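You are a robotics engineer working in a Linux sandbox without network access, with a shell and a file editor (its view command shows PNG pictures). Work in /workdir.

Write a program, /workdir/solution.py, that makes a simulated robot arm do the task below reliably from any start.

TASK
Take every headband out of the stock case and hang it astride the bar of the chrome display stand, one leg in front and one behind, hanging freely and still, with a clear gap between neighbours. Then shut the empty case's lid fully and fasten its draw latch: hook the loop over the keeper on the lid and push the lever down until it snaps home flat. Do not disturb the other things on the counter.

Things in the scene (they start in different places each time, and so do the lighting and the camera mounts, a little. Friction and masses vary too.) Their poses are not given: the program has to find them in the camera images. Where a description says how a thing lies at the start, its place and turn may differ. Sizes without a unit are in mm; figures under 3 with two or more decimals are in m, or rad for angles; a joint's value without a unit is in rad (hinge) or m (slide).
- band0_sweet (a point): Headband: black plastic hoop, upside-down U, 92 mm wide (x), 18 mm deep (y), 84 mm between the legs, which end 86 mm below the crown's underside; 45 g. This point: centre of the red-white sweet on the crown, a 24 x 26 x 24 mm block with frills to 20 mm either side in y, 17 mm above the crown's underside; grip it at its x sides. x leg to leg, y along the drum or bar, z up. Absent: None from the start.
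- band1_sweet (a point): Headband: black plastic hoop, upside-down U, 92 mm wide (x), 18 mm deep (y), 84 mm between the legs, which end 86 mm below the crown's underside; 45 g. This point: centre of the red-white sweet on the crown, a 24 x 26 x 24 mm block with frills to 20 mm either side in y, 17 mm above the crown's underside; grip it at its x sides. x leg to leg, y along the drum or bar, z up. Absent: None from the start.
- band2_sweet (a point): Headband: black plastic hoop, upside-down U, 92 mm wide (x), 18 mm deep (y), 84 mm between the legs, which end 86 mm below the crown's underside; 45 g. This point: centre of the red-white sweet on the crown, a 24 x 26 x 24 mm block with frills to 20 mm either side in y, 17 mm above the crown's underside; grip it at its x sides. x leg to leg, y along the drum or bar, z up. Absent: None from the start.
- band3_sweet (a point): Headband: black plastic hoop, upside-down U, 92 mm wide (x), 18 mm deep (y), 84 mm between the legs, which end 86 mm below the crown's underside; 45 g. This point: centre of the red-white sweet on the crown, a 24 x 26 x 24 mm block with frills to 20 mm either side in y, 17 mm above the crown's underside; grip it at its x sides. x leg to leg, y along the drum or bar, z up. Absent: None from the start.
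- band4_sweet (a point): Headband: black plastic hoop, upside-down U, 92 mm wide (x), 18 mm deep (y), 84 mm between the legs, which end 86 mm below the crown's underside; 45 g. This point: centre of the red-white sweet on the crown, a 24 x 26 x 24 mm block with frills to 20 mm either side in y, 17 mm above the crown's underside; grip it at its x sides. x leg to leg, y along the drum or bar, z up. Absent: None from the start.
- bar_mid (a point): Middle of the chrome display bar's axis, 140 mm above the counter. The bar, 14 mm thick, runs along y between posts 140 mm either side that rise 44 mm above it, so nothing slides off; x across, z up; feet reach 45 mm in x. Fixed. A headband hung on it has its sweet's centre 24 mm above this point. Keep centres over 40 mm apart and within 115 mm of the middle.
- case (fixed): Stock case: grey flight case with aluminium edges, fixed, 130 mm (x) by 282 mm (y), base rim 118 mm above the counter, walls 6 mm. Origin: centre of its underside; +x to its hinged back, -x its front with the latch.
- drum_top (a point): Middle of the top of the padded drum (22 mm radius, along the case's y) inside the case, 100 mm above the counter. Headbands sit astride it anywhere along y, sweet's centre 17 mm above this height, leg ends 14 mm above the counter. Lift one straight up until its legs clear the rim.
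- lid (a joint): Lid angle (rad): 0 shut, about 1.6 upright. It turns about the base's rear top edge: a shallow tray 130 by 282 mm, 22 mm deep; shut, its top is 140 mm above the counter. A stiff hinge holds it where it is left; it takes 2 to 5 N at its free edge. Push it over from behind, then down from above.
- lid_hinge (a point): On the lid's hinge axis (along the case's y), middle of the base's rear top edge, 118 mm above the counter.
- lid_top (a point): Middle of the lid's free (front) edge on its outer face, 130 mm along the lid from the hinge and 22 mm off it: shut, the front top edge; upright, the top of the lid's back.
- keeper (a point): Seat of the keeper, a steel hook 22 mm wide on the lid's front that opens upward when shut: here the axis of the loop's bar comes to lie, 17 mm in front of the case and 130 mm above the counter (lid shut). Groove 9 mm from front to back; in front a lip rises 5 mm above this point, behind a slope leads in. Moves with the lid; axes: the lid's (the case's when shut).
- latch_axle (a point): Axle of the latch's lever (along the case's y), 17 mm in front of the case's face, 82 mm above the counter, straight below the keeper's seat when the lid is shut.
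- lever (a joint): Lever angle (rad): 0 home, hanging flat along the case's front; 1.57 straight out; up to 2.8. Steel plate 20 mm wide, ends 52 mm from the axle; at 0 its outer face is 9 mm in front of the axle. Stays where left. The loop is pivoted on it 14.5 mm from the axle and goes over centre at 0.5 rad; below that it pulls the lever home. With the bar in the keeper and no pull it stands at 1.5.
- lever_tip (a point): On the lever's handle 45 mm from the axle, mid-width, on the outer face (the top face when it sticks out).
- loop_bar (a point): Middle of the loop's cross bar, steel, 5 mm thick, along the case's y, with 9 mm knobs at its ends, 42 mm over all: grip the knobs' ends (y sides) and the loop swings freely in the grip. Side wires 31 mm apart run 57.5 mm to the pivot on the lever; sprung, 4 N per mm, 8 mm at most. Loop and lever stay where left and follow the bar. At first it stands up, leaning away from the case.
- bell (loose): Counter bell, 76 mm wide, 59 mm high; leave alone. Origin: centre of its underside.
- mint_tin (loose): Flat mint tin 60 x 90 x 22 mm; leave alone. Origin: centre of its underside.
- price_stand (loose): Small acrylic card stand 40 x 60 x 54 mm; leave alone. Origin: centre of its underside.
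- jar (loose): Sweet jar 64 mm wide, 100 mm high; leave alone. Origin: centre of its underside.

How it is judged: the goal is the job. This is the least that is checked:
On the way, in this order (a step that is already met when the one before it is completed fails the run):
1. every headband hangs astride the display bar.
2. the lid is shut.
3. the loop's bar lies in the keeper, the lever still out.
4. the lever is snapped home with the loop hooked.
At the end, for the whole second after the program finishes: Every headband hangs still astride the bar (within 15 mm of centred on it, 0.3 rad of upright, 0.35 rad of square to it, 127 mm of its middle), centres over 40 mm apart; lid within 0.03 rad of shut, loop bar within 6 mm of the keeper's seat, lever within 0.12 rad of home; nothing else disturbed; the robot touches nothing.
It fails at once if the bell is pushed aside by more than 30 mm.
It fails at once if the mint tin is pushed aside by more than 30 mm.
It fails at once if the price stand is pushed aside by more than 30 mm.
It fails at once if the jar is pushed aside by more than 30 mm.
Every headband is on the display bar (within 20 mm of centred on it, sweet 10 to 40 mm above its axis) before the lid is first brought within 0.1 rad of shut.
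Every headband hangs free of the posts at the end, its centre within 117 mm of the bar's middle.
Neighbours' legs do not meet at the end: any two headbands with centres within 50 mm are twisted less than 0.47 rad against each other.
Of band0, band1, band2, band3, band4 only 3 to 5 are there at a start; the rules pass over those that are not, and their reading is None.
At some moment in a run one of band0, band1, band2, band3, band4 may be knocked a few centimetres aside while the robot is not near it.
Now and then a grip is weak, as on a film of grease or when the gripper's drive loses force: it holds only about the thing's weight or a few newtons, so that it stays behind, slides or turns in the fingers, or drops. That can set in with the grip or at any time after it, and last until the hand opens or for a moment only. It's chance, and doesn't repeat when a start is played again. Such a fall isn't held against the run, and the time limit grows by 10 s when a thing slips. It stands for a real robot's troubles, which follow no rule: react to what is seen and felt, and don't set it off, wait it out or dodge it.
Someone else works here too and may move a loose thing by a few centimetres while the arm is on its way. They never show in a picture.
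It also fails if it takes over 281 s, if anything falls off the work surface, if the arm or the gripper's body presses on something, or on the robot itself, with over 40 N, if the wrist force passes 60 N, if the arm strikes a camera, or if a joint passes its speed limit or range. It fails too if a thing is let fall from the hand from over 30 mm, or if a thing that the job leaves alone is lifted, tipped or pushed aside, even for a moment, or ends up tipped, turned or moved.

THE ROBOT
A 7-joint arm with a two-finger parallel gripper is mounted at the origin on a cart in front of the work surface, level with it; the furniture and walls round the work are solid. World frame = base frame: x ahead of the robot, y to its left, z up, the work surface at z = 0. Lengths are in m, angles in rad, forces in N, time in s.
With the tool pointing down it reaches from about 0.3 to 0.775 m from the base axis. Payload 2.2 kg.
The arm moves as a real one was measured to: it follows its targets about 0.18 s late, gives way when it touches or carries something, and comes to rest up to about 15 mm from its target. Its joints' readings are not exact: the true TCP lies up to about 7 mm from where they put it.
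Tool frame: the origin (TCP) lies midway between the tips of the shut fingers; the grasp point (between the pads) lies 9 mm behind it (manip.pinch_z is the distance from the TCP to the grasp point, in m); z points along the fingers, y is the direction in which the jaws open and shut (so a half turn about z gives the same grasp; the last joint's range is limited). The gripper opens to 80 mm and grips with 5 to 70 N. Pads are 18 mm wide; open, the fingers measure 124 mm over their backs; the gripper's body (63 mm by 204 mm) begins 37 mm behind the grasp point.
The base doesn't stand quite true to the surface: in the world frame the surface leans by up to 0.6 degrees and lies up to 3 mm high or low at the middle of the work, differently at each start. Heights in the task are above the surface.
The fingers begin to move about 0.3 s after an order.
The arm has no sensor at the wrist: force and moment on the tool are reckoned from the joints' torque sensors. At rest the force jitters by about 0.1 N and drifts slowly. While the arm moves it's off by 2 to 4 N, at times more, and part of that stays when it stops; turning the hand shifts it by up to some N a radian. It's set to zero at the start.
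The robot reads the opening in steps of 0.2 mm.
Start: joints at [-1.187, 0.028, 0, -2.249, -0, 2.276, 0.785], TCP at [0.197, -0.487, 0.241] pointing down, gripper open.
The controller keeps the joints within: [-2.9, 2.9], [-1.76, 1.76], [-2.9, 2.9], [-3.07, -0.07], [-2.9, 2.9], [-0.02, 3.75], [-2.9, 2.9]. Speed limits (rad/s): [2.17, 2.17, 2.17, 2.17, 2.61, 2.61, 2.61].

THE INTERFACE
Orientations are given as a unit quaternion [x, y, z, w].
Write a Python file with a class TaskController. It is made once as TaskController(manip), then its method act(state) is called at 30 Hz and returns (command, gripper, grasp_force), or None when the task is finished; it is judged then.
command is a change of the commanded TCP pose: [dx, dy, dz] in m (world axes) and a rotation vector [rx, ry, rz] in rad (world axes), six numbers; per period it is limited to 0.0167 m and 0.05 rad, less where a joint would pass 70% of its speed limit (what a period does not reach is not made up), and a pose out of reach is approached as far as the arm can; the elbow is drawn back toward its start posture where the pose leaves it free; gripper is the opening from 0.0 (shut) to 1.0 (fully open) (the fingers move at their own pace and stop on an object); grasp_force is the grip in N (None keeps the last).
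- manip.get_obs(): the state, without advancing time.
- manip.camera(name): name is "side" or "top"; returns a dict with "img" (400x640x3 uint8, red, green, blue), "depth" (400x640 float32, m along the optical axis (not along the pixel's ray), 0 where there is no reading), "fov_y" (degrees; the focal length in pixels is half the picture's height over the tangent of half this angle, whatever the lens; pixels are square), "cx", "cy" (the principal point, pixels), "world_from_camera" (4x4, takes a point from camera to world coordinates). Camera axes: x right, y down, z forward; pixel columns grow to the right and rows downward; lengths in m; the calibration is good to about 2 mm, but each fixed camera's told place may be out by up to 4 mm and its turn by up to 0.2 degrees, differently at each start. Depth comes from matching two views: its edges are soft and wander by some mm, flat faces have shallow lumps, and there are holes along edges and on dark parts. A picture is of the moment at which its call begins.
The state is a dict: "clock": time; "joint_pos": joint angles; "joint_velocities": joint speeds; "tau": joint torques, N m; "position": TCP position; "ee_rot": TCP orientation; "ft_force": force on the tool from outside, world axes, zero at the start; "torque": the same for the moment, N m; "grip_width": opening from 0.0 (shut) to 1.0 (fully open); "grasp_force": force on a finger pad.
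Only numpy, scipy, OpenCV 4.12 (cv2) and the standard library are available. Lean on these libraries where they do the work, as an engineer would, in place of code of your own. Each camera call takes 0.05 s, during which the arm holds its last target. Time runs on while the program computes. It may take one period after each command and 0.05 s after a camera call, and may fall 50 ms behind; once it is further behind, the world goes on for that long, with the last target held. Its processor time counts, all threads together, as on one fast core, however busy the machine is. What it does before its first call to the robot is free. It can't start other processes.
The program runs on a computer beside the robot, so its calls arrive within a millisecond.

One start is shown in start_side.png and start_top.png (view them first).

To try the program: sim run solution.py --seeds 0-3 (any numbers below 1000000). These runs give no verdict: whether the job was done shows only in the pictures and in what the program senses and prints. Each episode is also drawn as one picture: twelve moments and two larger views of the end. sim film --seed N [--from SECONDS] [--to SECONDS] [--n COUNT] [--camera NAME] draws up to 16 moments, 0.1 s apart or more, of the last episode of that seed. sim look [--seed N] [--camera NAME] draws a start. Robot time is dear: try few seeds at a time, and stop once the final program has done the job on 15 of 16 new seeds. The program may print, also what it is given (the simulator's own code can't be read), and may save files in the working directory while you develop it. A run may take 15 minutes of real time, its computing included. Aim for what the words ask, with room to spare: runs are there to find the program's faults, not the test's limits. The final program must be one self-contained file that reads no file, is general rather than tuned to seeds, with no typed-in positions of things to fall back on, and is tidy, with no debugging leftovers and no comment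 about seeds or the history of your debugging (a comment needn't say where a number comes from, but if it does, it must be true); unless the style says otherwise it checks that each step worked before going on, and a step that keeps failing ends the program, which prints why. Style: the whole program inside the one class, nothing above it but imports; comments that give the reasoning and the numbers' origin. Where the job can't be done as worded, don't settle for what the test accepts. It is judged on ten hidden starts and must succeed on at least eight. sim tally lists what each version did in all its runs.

View /workdir/start_side.png

View /workdir/start_top.png

```bash
cd /workdir; ls -la; sim --help; sim run --help; sim look --help; sim film --help; nproc; python3 -c "import numpy,scipy,cv2;print(numpy.__version__,scipy.__version__)"; python3 -c "import matplotlib"
```

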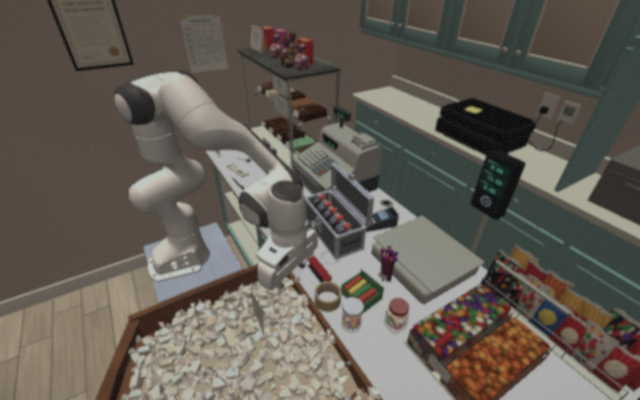

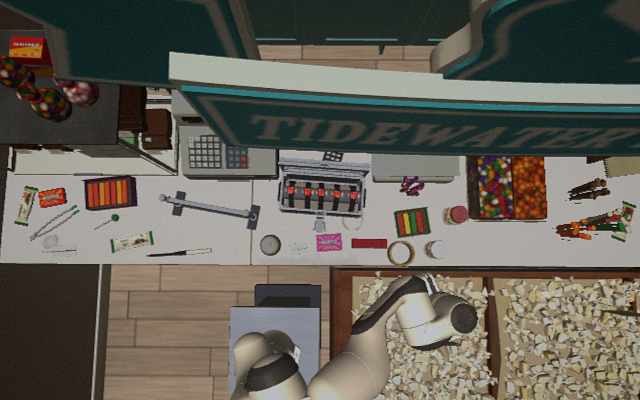

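```text
total 840
drwxr-xr-x  3 agent agent   4096 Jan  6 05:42 .
drwxr-xr-x 23 root  root    4096 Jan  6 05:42 ..
drwxr-xr-x  2 agent agent   4096 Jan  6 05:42 pics
-rw-r--r--  1 agent agent 383394 Jan  1  1970 start_side.png
-rw-r--r--  1 agent agent 460984 Jan  1  1970 start_top.png
usage: sim [-h] {run,look,film,tally} ...

positional arguments:
  {run,look,film,tally}

options:
  -h, --help            show this help message and exit
usage: sim run [-h] [--seeds SEEDS] [--film] program

positional arguments:
  program

options:
  -h, --help     show this help message and exit
  --seeds SEEDS
  --film
usage: sim look [-h] [--seed SEED] [--camera CAMERA]

options:
  -h, --help       show this help message and exit
  --seed SEED
  --camera CAMERA
usage: sim film [-h] [--seed SEED] [--from START] [--to STOP] [--n N]
                [--camera CAMERA]

options:
  -h, --help       show this help message and exit
  --seed SEED
  --from START
  --to STOP
  --n N
  --camera CAMERA
4
2.3.5 1.16.1
Traceback (most recent call last):
  File "<string>", line 1, in <module>
    import matplotlib
ModuleNotFoundError: No module named 'matplotlib'
```

```bash
cd /workdir; mkdir -p data; cat > dump.py <<'E'
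import numpy as np, pickle, os, time
class TaskController:
    def __init__(s, manip):
        s.m=manip
    def act(s, st):
        d={'st':st,'top':[s.m.camera('top') for i in range(8)],'side':[s.m.camera('side') for i in range(4)]}
        n='data/d_%d.pkl'%(time.time()*1000)
        pickle.dump(d,open(n,'wb')); print(n, s.m.pinch_z, [a for a in dir(s.m) if a[0]!='_'])
        print(st)
        for c in ('top','side'): print({k:v for k,v in d[c][0].items() if k not in('img','depth')})
        return None
E
sim run dump.py --seeds 0-5; ls data pics; sim tally; sim look --seed 0
```

```text
seed 0: ran (1.9 s)
  peaks (forces smoothed over 0.04 s; joint_speed as a share of its limit): {'wrist_N': 0.08, 'joint_speed': 0.0}
  printed:
    data/d_1799214617011.pkl 0.0088 ['MotionError', 'camera', 'get_obs', 'pinch_z']
    {'clock': 0.0, 'joint_pos': array([-1.18710094e+00,  2.64687226e-02,  1.23365450e-04, -2.24802256e+00,
           -5.43854248e-08,  2.27614753e+00,  7.85409273e-01]), 'joint_velocities': array([-0.0018707 , -0.00090002, -0.00146859, -0.00027907,  0.00082826,
            0.00304455,  0.00035436]), 'tau': array([-8.00277982e-02, -2.87631524e+01, -2.17094766e-02,  2.07420266e+01,
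            4.77861394e-01,  2.22038343e+00,  2.20658904e-01]), 'position': array([ 0.19672918, -0.48713661,  0.24209151]), 'ee_rot': array([ 8.28990885e-01, -5.59261502e-01,  6.87410757e-04,  4.61790934e-04]), 'ft_force': array([0., 0., 0.]), 'torque': array([-0.00156379, -0.00101152, -0.00235219]), 'grasp_force': 0.0, 'grip_width': 1.0002484472049689}
    {'fov_y': 51.765741986381975, 'cx': 312.9117294220827, 'cy': 204.33123013947989, 'world_from_camera': array([[ 0.00409443, -0.99596967,  0.08959719,  0.38248543],
           [-0.99998487, -0.00374882,  0.00402528, -0.13605675],
           [-0.00367317, -0.08961232, -0.99596995,  1.48072825],
           [ 0.        ,  0.        ,  0.        ,  1.        ]])}
    {'fov_y': 60.88535152423025, 'cx': 322.6391285633134, 'cy': 204.01680848788777, 'world_from_camera': array([[ 0.84004696, -0.32803081,  0.4321075 , -0.08257947],
           [-0.5420835 , -0.47581871,  0.69263412, -1.06654549],
           [-0.0216005 , -0.81608354, -0.57753015,  0.93012887],
           [ 0.        ,  0.        ,  0.        ,  1.        ]])}
seed 1: ran (1.9 s)
  peaks (forces smoothed over 0.04 s; joint_speed as a share of its limit): {'wrist_N': 0.07, 'joint_speed': 0.0}
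  printed:
    data/d_1799214617507.pkl 0.0088 ['MotionError', 'camera', 'get_obs', 'pinch_z']
    {'clock': 0.0, 'joint_pos': array([-1.18709907e+00,  2.64716940e-02,  1.01143766e-04, -2.24802997e+00,
            1.67920985e-06,  2.27616320e+00,  7.85397553e-01]), 'joint_velocities': array([-0.00158986,  0.00037461,  0.00189607,  0.00151989,  0.00087952,
            0.00140991,  0.00078171]), 'tau': array([  0.21578565, -28.79874712,   0.27415218,  20.74093323,
             0.4936834 ,   2.22366064,   0.21999581]), 'position': array([ 0.19671945, -0.48714072,  0.24208812]), 'ee_rot': array([ 8.28988155e-01, -5.59265543e-01,  6.89805347e-04,  4.62980300e-04]), 'ft_force': array([0., 0., 0.]), 'torque': array([ 0.00232116, -0.00531071,  0.00157123]), 'grasp_force': 0.0, 'grip_width': 1.0002484472049689}
    {'fov_y': 51.765741986381975, 'cx': 312.9117294220827, 'cy': 204.33123013947989, 'world_from_camera': array([[-0.01929587, -0.99820045,  0.05677622,  0.3966958 ],
           [-0.99978673,  0.01884619, -0.00844518, -0.13845277],
           [ 0.00735997, -0.05692707, -0.99835121,  1.47575607],
           [ 0.        ,  0.        ,  0.        ,  1.        ]])}
    {'fov_y': 60.88535152423025, 'cx': 322.6391285633134, 'cy': 204.01680848788777, 'world_from_camera': array([[ 0.84778254, -0.33427807,  0.41173163, -0.05727751],
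           [-0.53013663, -0.51244348,  0.67554188, -1.05562985],
           [-0.01482965, -0.79098664, -0.61165368,  0.96036237],
           [ 0.        ,  0.        ,  0.        ,  1.        ]])}
seed 2: ran (1.9 s)
  peaks (forces smoothed over 0.04 s; joint_speed as a share of its limit): {'wrist_N': 0.09, 'joint_speed': 0.0}
  printed:
    data/d_1799214616737.pkl 0.0088 ['MotionError', 'camera', 'get_obs', 'pinch_z']
    {'clock': 0.0, 'joint_pos': array([-1.18708162e+00,  2.64750136e-02,  1.22353050e-04, -2.24802284e+00,
           -4.73995851e-06,  2.27616794e+00,  7.85401563e-01]), 'joint_velocities': array([ 0.00113322,  0.00049163,  0.00089048, -0.00212718,  0.0007903 ,
            0.00039984,  0.00017081]), 'tau': array([ -0.15007244, -28.7489232 ,  -0.11189115,  20.747251  ,
             0.48485567,   2.22297908,   0.19681643]), 'position': array([ 0.19673903, -0.48713671,  0.24208989]), 'ee_rot': array([ 8.28999003e-01, -5.59249457e-01,  6.92147235e-04,  4.67149773e-04]), 'ft_force': array([0., 0., 0.]), 'torque': array([ 0.00058458,  0.00304978, -0.00166102]), 'grasp_force': 0.0, 'grip_width': 1.0002484472049689}
    {'fov_y': 51.765741986381975, 'cx': 312.9117294220827, 'cy': 204.33123013947989, 'world_from_camera': array([[-0.02903697, -0.99573428,  0.08757909,  0.3663555 ],
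           [-0.99950828,  0.0299606 ,  0.00924994, -0.15624537],
           [-0.01183441, -0.08726743, -0.99611462,  1.50084781],
           [ 0.        ,  0.        ,  0.        ,  1.        ]])}
    {'fov_y': 60.88535152423025, 'cx': 322.6391285633134, 'cy': 204.01680848788777, 'world_from_camera': array([[ 0.85027703, -0.31303008,  0.42313253, -0.06235337],
           [-0.5260137 , -0.47727663,  0.7039294 , -1.06900379],
           [-0.01839981, -0.82110851, -0.57047547,  0.94219975],
           [ 0.        ,  0.        ,  0.        ,  1.        ]])}
seed 3: ran (1.9 s)
  peaks (forces smoothed over 0.04 s; joint_speed as a share of its limit): {'wrist_N': 0.05, 'joint_speed': 0.0}
  printed:
    data/d_1799214617147.pkl 0.0088 ['MotionError', 'camera', 'get_obs', 'pinch_z']
    {'clock': 0.0, 'joint_pos': array([-1.18708371e+00,  2.64685128e-02,  1.41833384e-04, -2.24802526e+00,
            9.74762637e-06,  2.27615964e+00,  7.85403225e-01]), 'joint_velocities': array([ 0.0001229 ,  0.00119298, -0.00060739, -0.0008572 , -0.00010293,
           -0.00105637,  0.00021112]), 'tau': array([ -0.30130441, -28.88977328,  -0.27116237,  20.65515472,
             0.48330075,   2.22396919,   0.22582276]), 'position': array([ 0.19674819, -0.48713064,  0.24209152]), 'ee_rot': array([ 8.29000775e-01, -5.59246833e-01,  6.93634315e-04,  4.61175336e-04]), 'ft_force': array([0., 0., 0.]), 'torque': array([-0.00154483, -0.0021476 , -0.00328405]), 'grasp_force': 0.0, 'grip_width': 1.0002484472049689}
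    {'fov_y': 51.765741986381975, 'cx': 312.9117294220827, 'cy': 204.33123013947989, 'world_from_camera': array([[-0.01251247, -0.99649611,  0.0826979 ,  0.36963552],
           [-0.99989304,  0.01309564,  0.00651308, -0.15068483],
           [-0.00757324, -0.08260756, -0.99655338,  1.4935385 ],
           [ 0.        ,  0.        ,  0.        ,  1.        ]])}
    {'fov_y': 60.88535152423025, 'cx': 322.6391285633134, 'cy': 204.01680848788777, 'world_from_camera': array([[ 0.85706761, -0.27625274,  0.43487877, -0.0924209 ],
           [-0.51424156, -0.51027095,  0.68933241, -1.06849813],
           [ 0.03147604, -0.81443721, -0.57939735,  0.93574522],
           [ 0.        ,  0.        ,  0.        ,  1.        ]])}
seed 4: ran (1.9 s)
  peaks (forces smoothed over 0.04 s; joint_speed as a share of its limit): {'wrist_N': 0.1, 'joint_speed': 0.0}
  printed:
    data/d_1799214633694.pkl 0.0088 ['MotionError', 'camera', 'get_obs', 'pinch_z']
    {'clock': 0.0, 'joint_pos': array([-1.18709746e+00,  2.64703560e-02,  1.03233987e-04, -2.24802105e+00,
            2.83562181e-06,  2.27615933e+00,  7.85390494e-01]), 'joint_velocities': array([-5.35879034e-04, -1.21919831e-03, -1.13169243e-03, -3.25042407e-05,
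            6.84119978e-04, -1.28357853e-04,  3.93275227e-05]), 'tau': array([  0.17033914, -28.88243927,   0.19562582,  20.69747232,
             0.46901798,   2.24235172,   0.19106788]), 'position': array([ 0.19672246, -0.48714262,  0.24209236]), 'ee_rot': array([ 8.28990952e-01, -5.59261393e-01,  6.92715740e-04,  4.64380727e-04]), 'ft_force': array([0., 0., 0.]), 'torque': array([ 0.00609986, -0.00438117,  0.00655055]), 'grasp_force': 0.0, 'grip_width': 1.0002484472049689}
    {'fov_y': 51.765741986381975, 'cx': 312.9117294220827, 'cy': 204.33123013947989, 'world_from_camera': array([[-0.03100648, -0.99571451,  0.0871276 ,  0.39461071],
           [-0.99949573,  0.03029063, -0.00952661, -0.13717241],
           [ 0.00684663, -0.08737905, -0.99615161,  1.47602472],
           [ 0.        ,  0.        ,  0.        ,  1.        ]])}
    {'fov_y': 60.88535152423025, 'cx': 322.6391285633134, 'cy': 204.01680848788777, 'world_from_camera': array([[ 0.84755008, -0.30516046,  0.43420727, -0.06950706],
           [-0.53051331, -0.5097314 ,  0.67729575, -1.05248957],
           [ 0.01464519, -0.8043948 , -0.59391457,  0.96438059],
           [ 0.        ,  0.        ,  0.        ,  1.        ]])}
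seed 5: ran (1.9 s)
  peaks (forces smoothed over 0.04 s; joint_speed as a share of its limit): {'wrist_N': 0.07, 'joint_speed': 0.0}
  printed:
    data/d_1799214633606.pkl 0.0088 ['MotionError', 'camera', 'get_obs', 'pinch_z']
    {'clock': 0.0, 'joint_pos': array([-1.18708888e+00,  2.64706396e-02,  1.16589170e-04, -2.24803196e+00,
            3.98310139e-06,  2.27615327e+00,  7.85388714e-01]), 'joint_velocities': array([-0.00093449, -0.00146649,  0.00060576,  0.0005396 ,  0.00102072,
           -0.00270099, -0.00135123]), 'tau': array([ -0.10003119, -28.72175477,  -0.05586586,  20.74011194,
             0.47075105,   2.22137443,   0.22970469]), 'position': array([ 0.19673113, -0.48713289,  0.24208693]), 'ee_rot': array([ 8.28997382e-01, -5.59251874e-01,  6.85906120e-04,  4.59036137e-04]), 'ft_force': array([0., 0., 0.]), 'torque': array([-0.00051551,  0.00137985,  0.00221192]), 'grasp_force': 0.0, 'grip_width': 1.0002484472049689}
    {'fov_y': 51.765741986381975, 'cx': 312.9117294220827, 'cy': 204.33123013947989, 'world_from_camera': array([[-0.01891582, -0.99494156,  0.09865839,  0.35899379],
           [-0.99979951,  0.0194713 ,  0.00467039, -0.15275859],
           [-0.00656777, -0.09855027, -0.9951104 ,  1.50242781],
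           [ 0.        ,  0.        ,  0.        ,  1.        ]])}
    {'fov_y': 60.88535152423025, 'cx': 322.6391285633134, 'cy': 204.01680848788777, 'world_from_camera': array([[ 0.8616719 , -0.30829522,  0.40308262, -0.05198115],
           [-0.50696582, -0.48771561,  0.71071734, -1.07335709],
           [-0.02252107, -0.81675427, -0.57654598,  0.93047631],
           [ 0.        ,  0.        ,  0.        ,  1.        ]])}
6 run
data:
d_1799214616737.pkl
d_1799214617011.pkl
d_1799214617147.pkl
d_1799214617507.pkl
d_1799214633606.pkl
d_1799214633694.pkl

pics:
version 1, dump.py: 6 runs, on seeds 0-5; peak wrist force 0 N, highest fall 0 mm, largest shift of a thing to be left alone 0 mm
The program as it stands hasn't run.
picture: /workdir/pics/look_1.png
```

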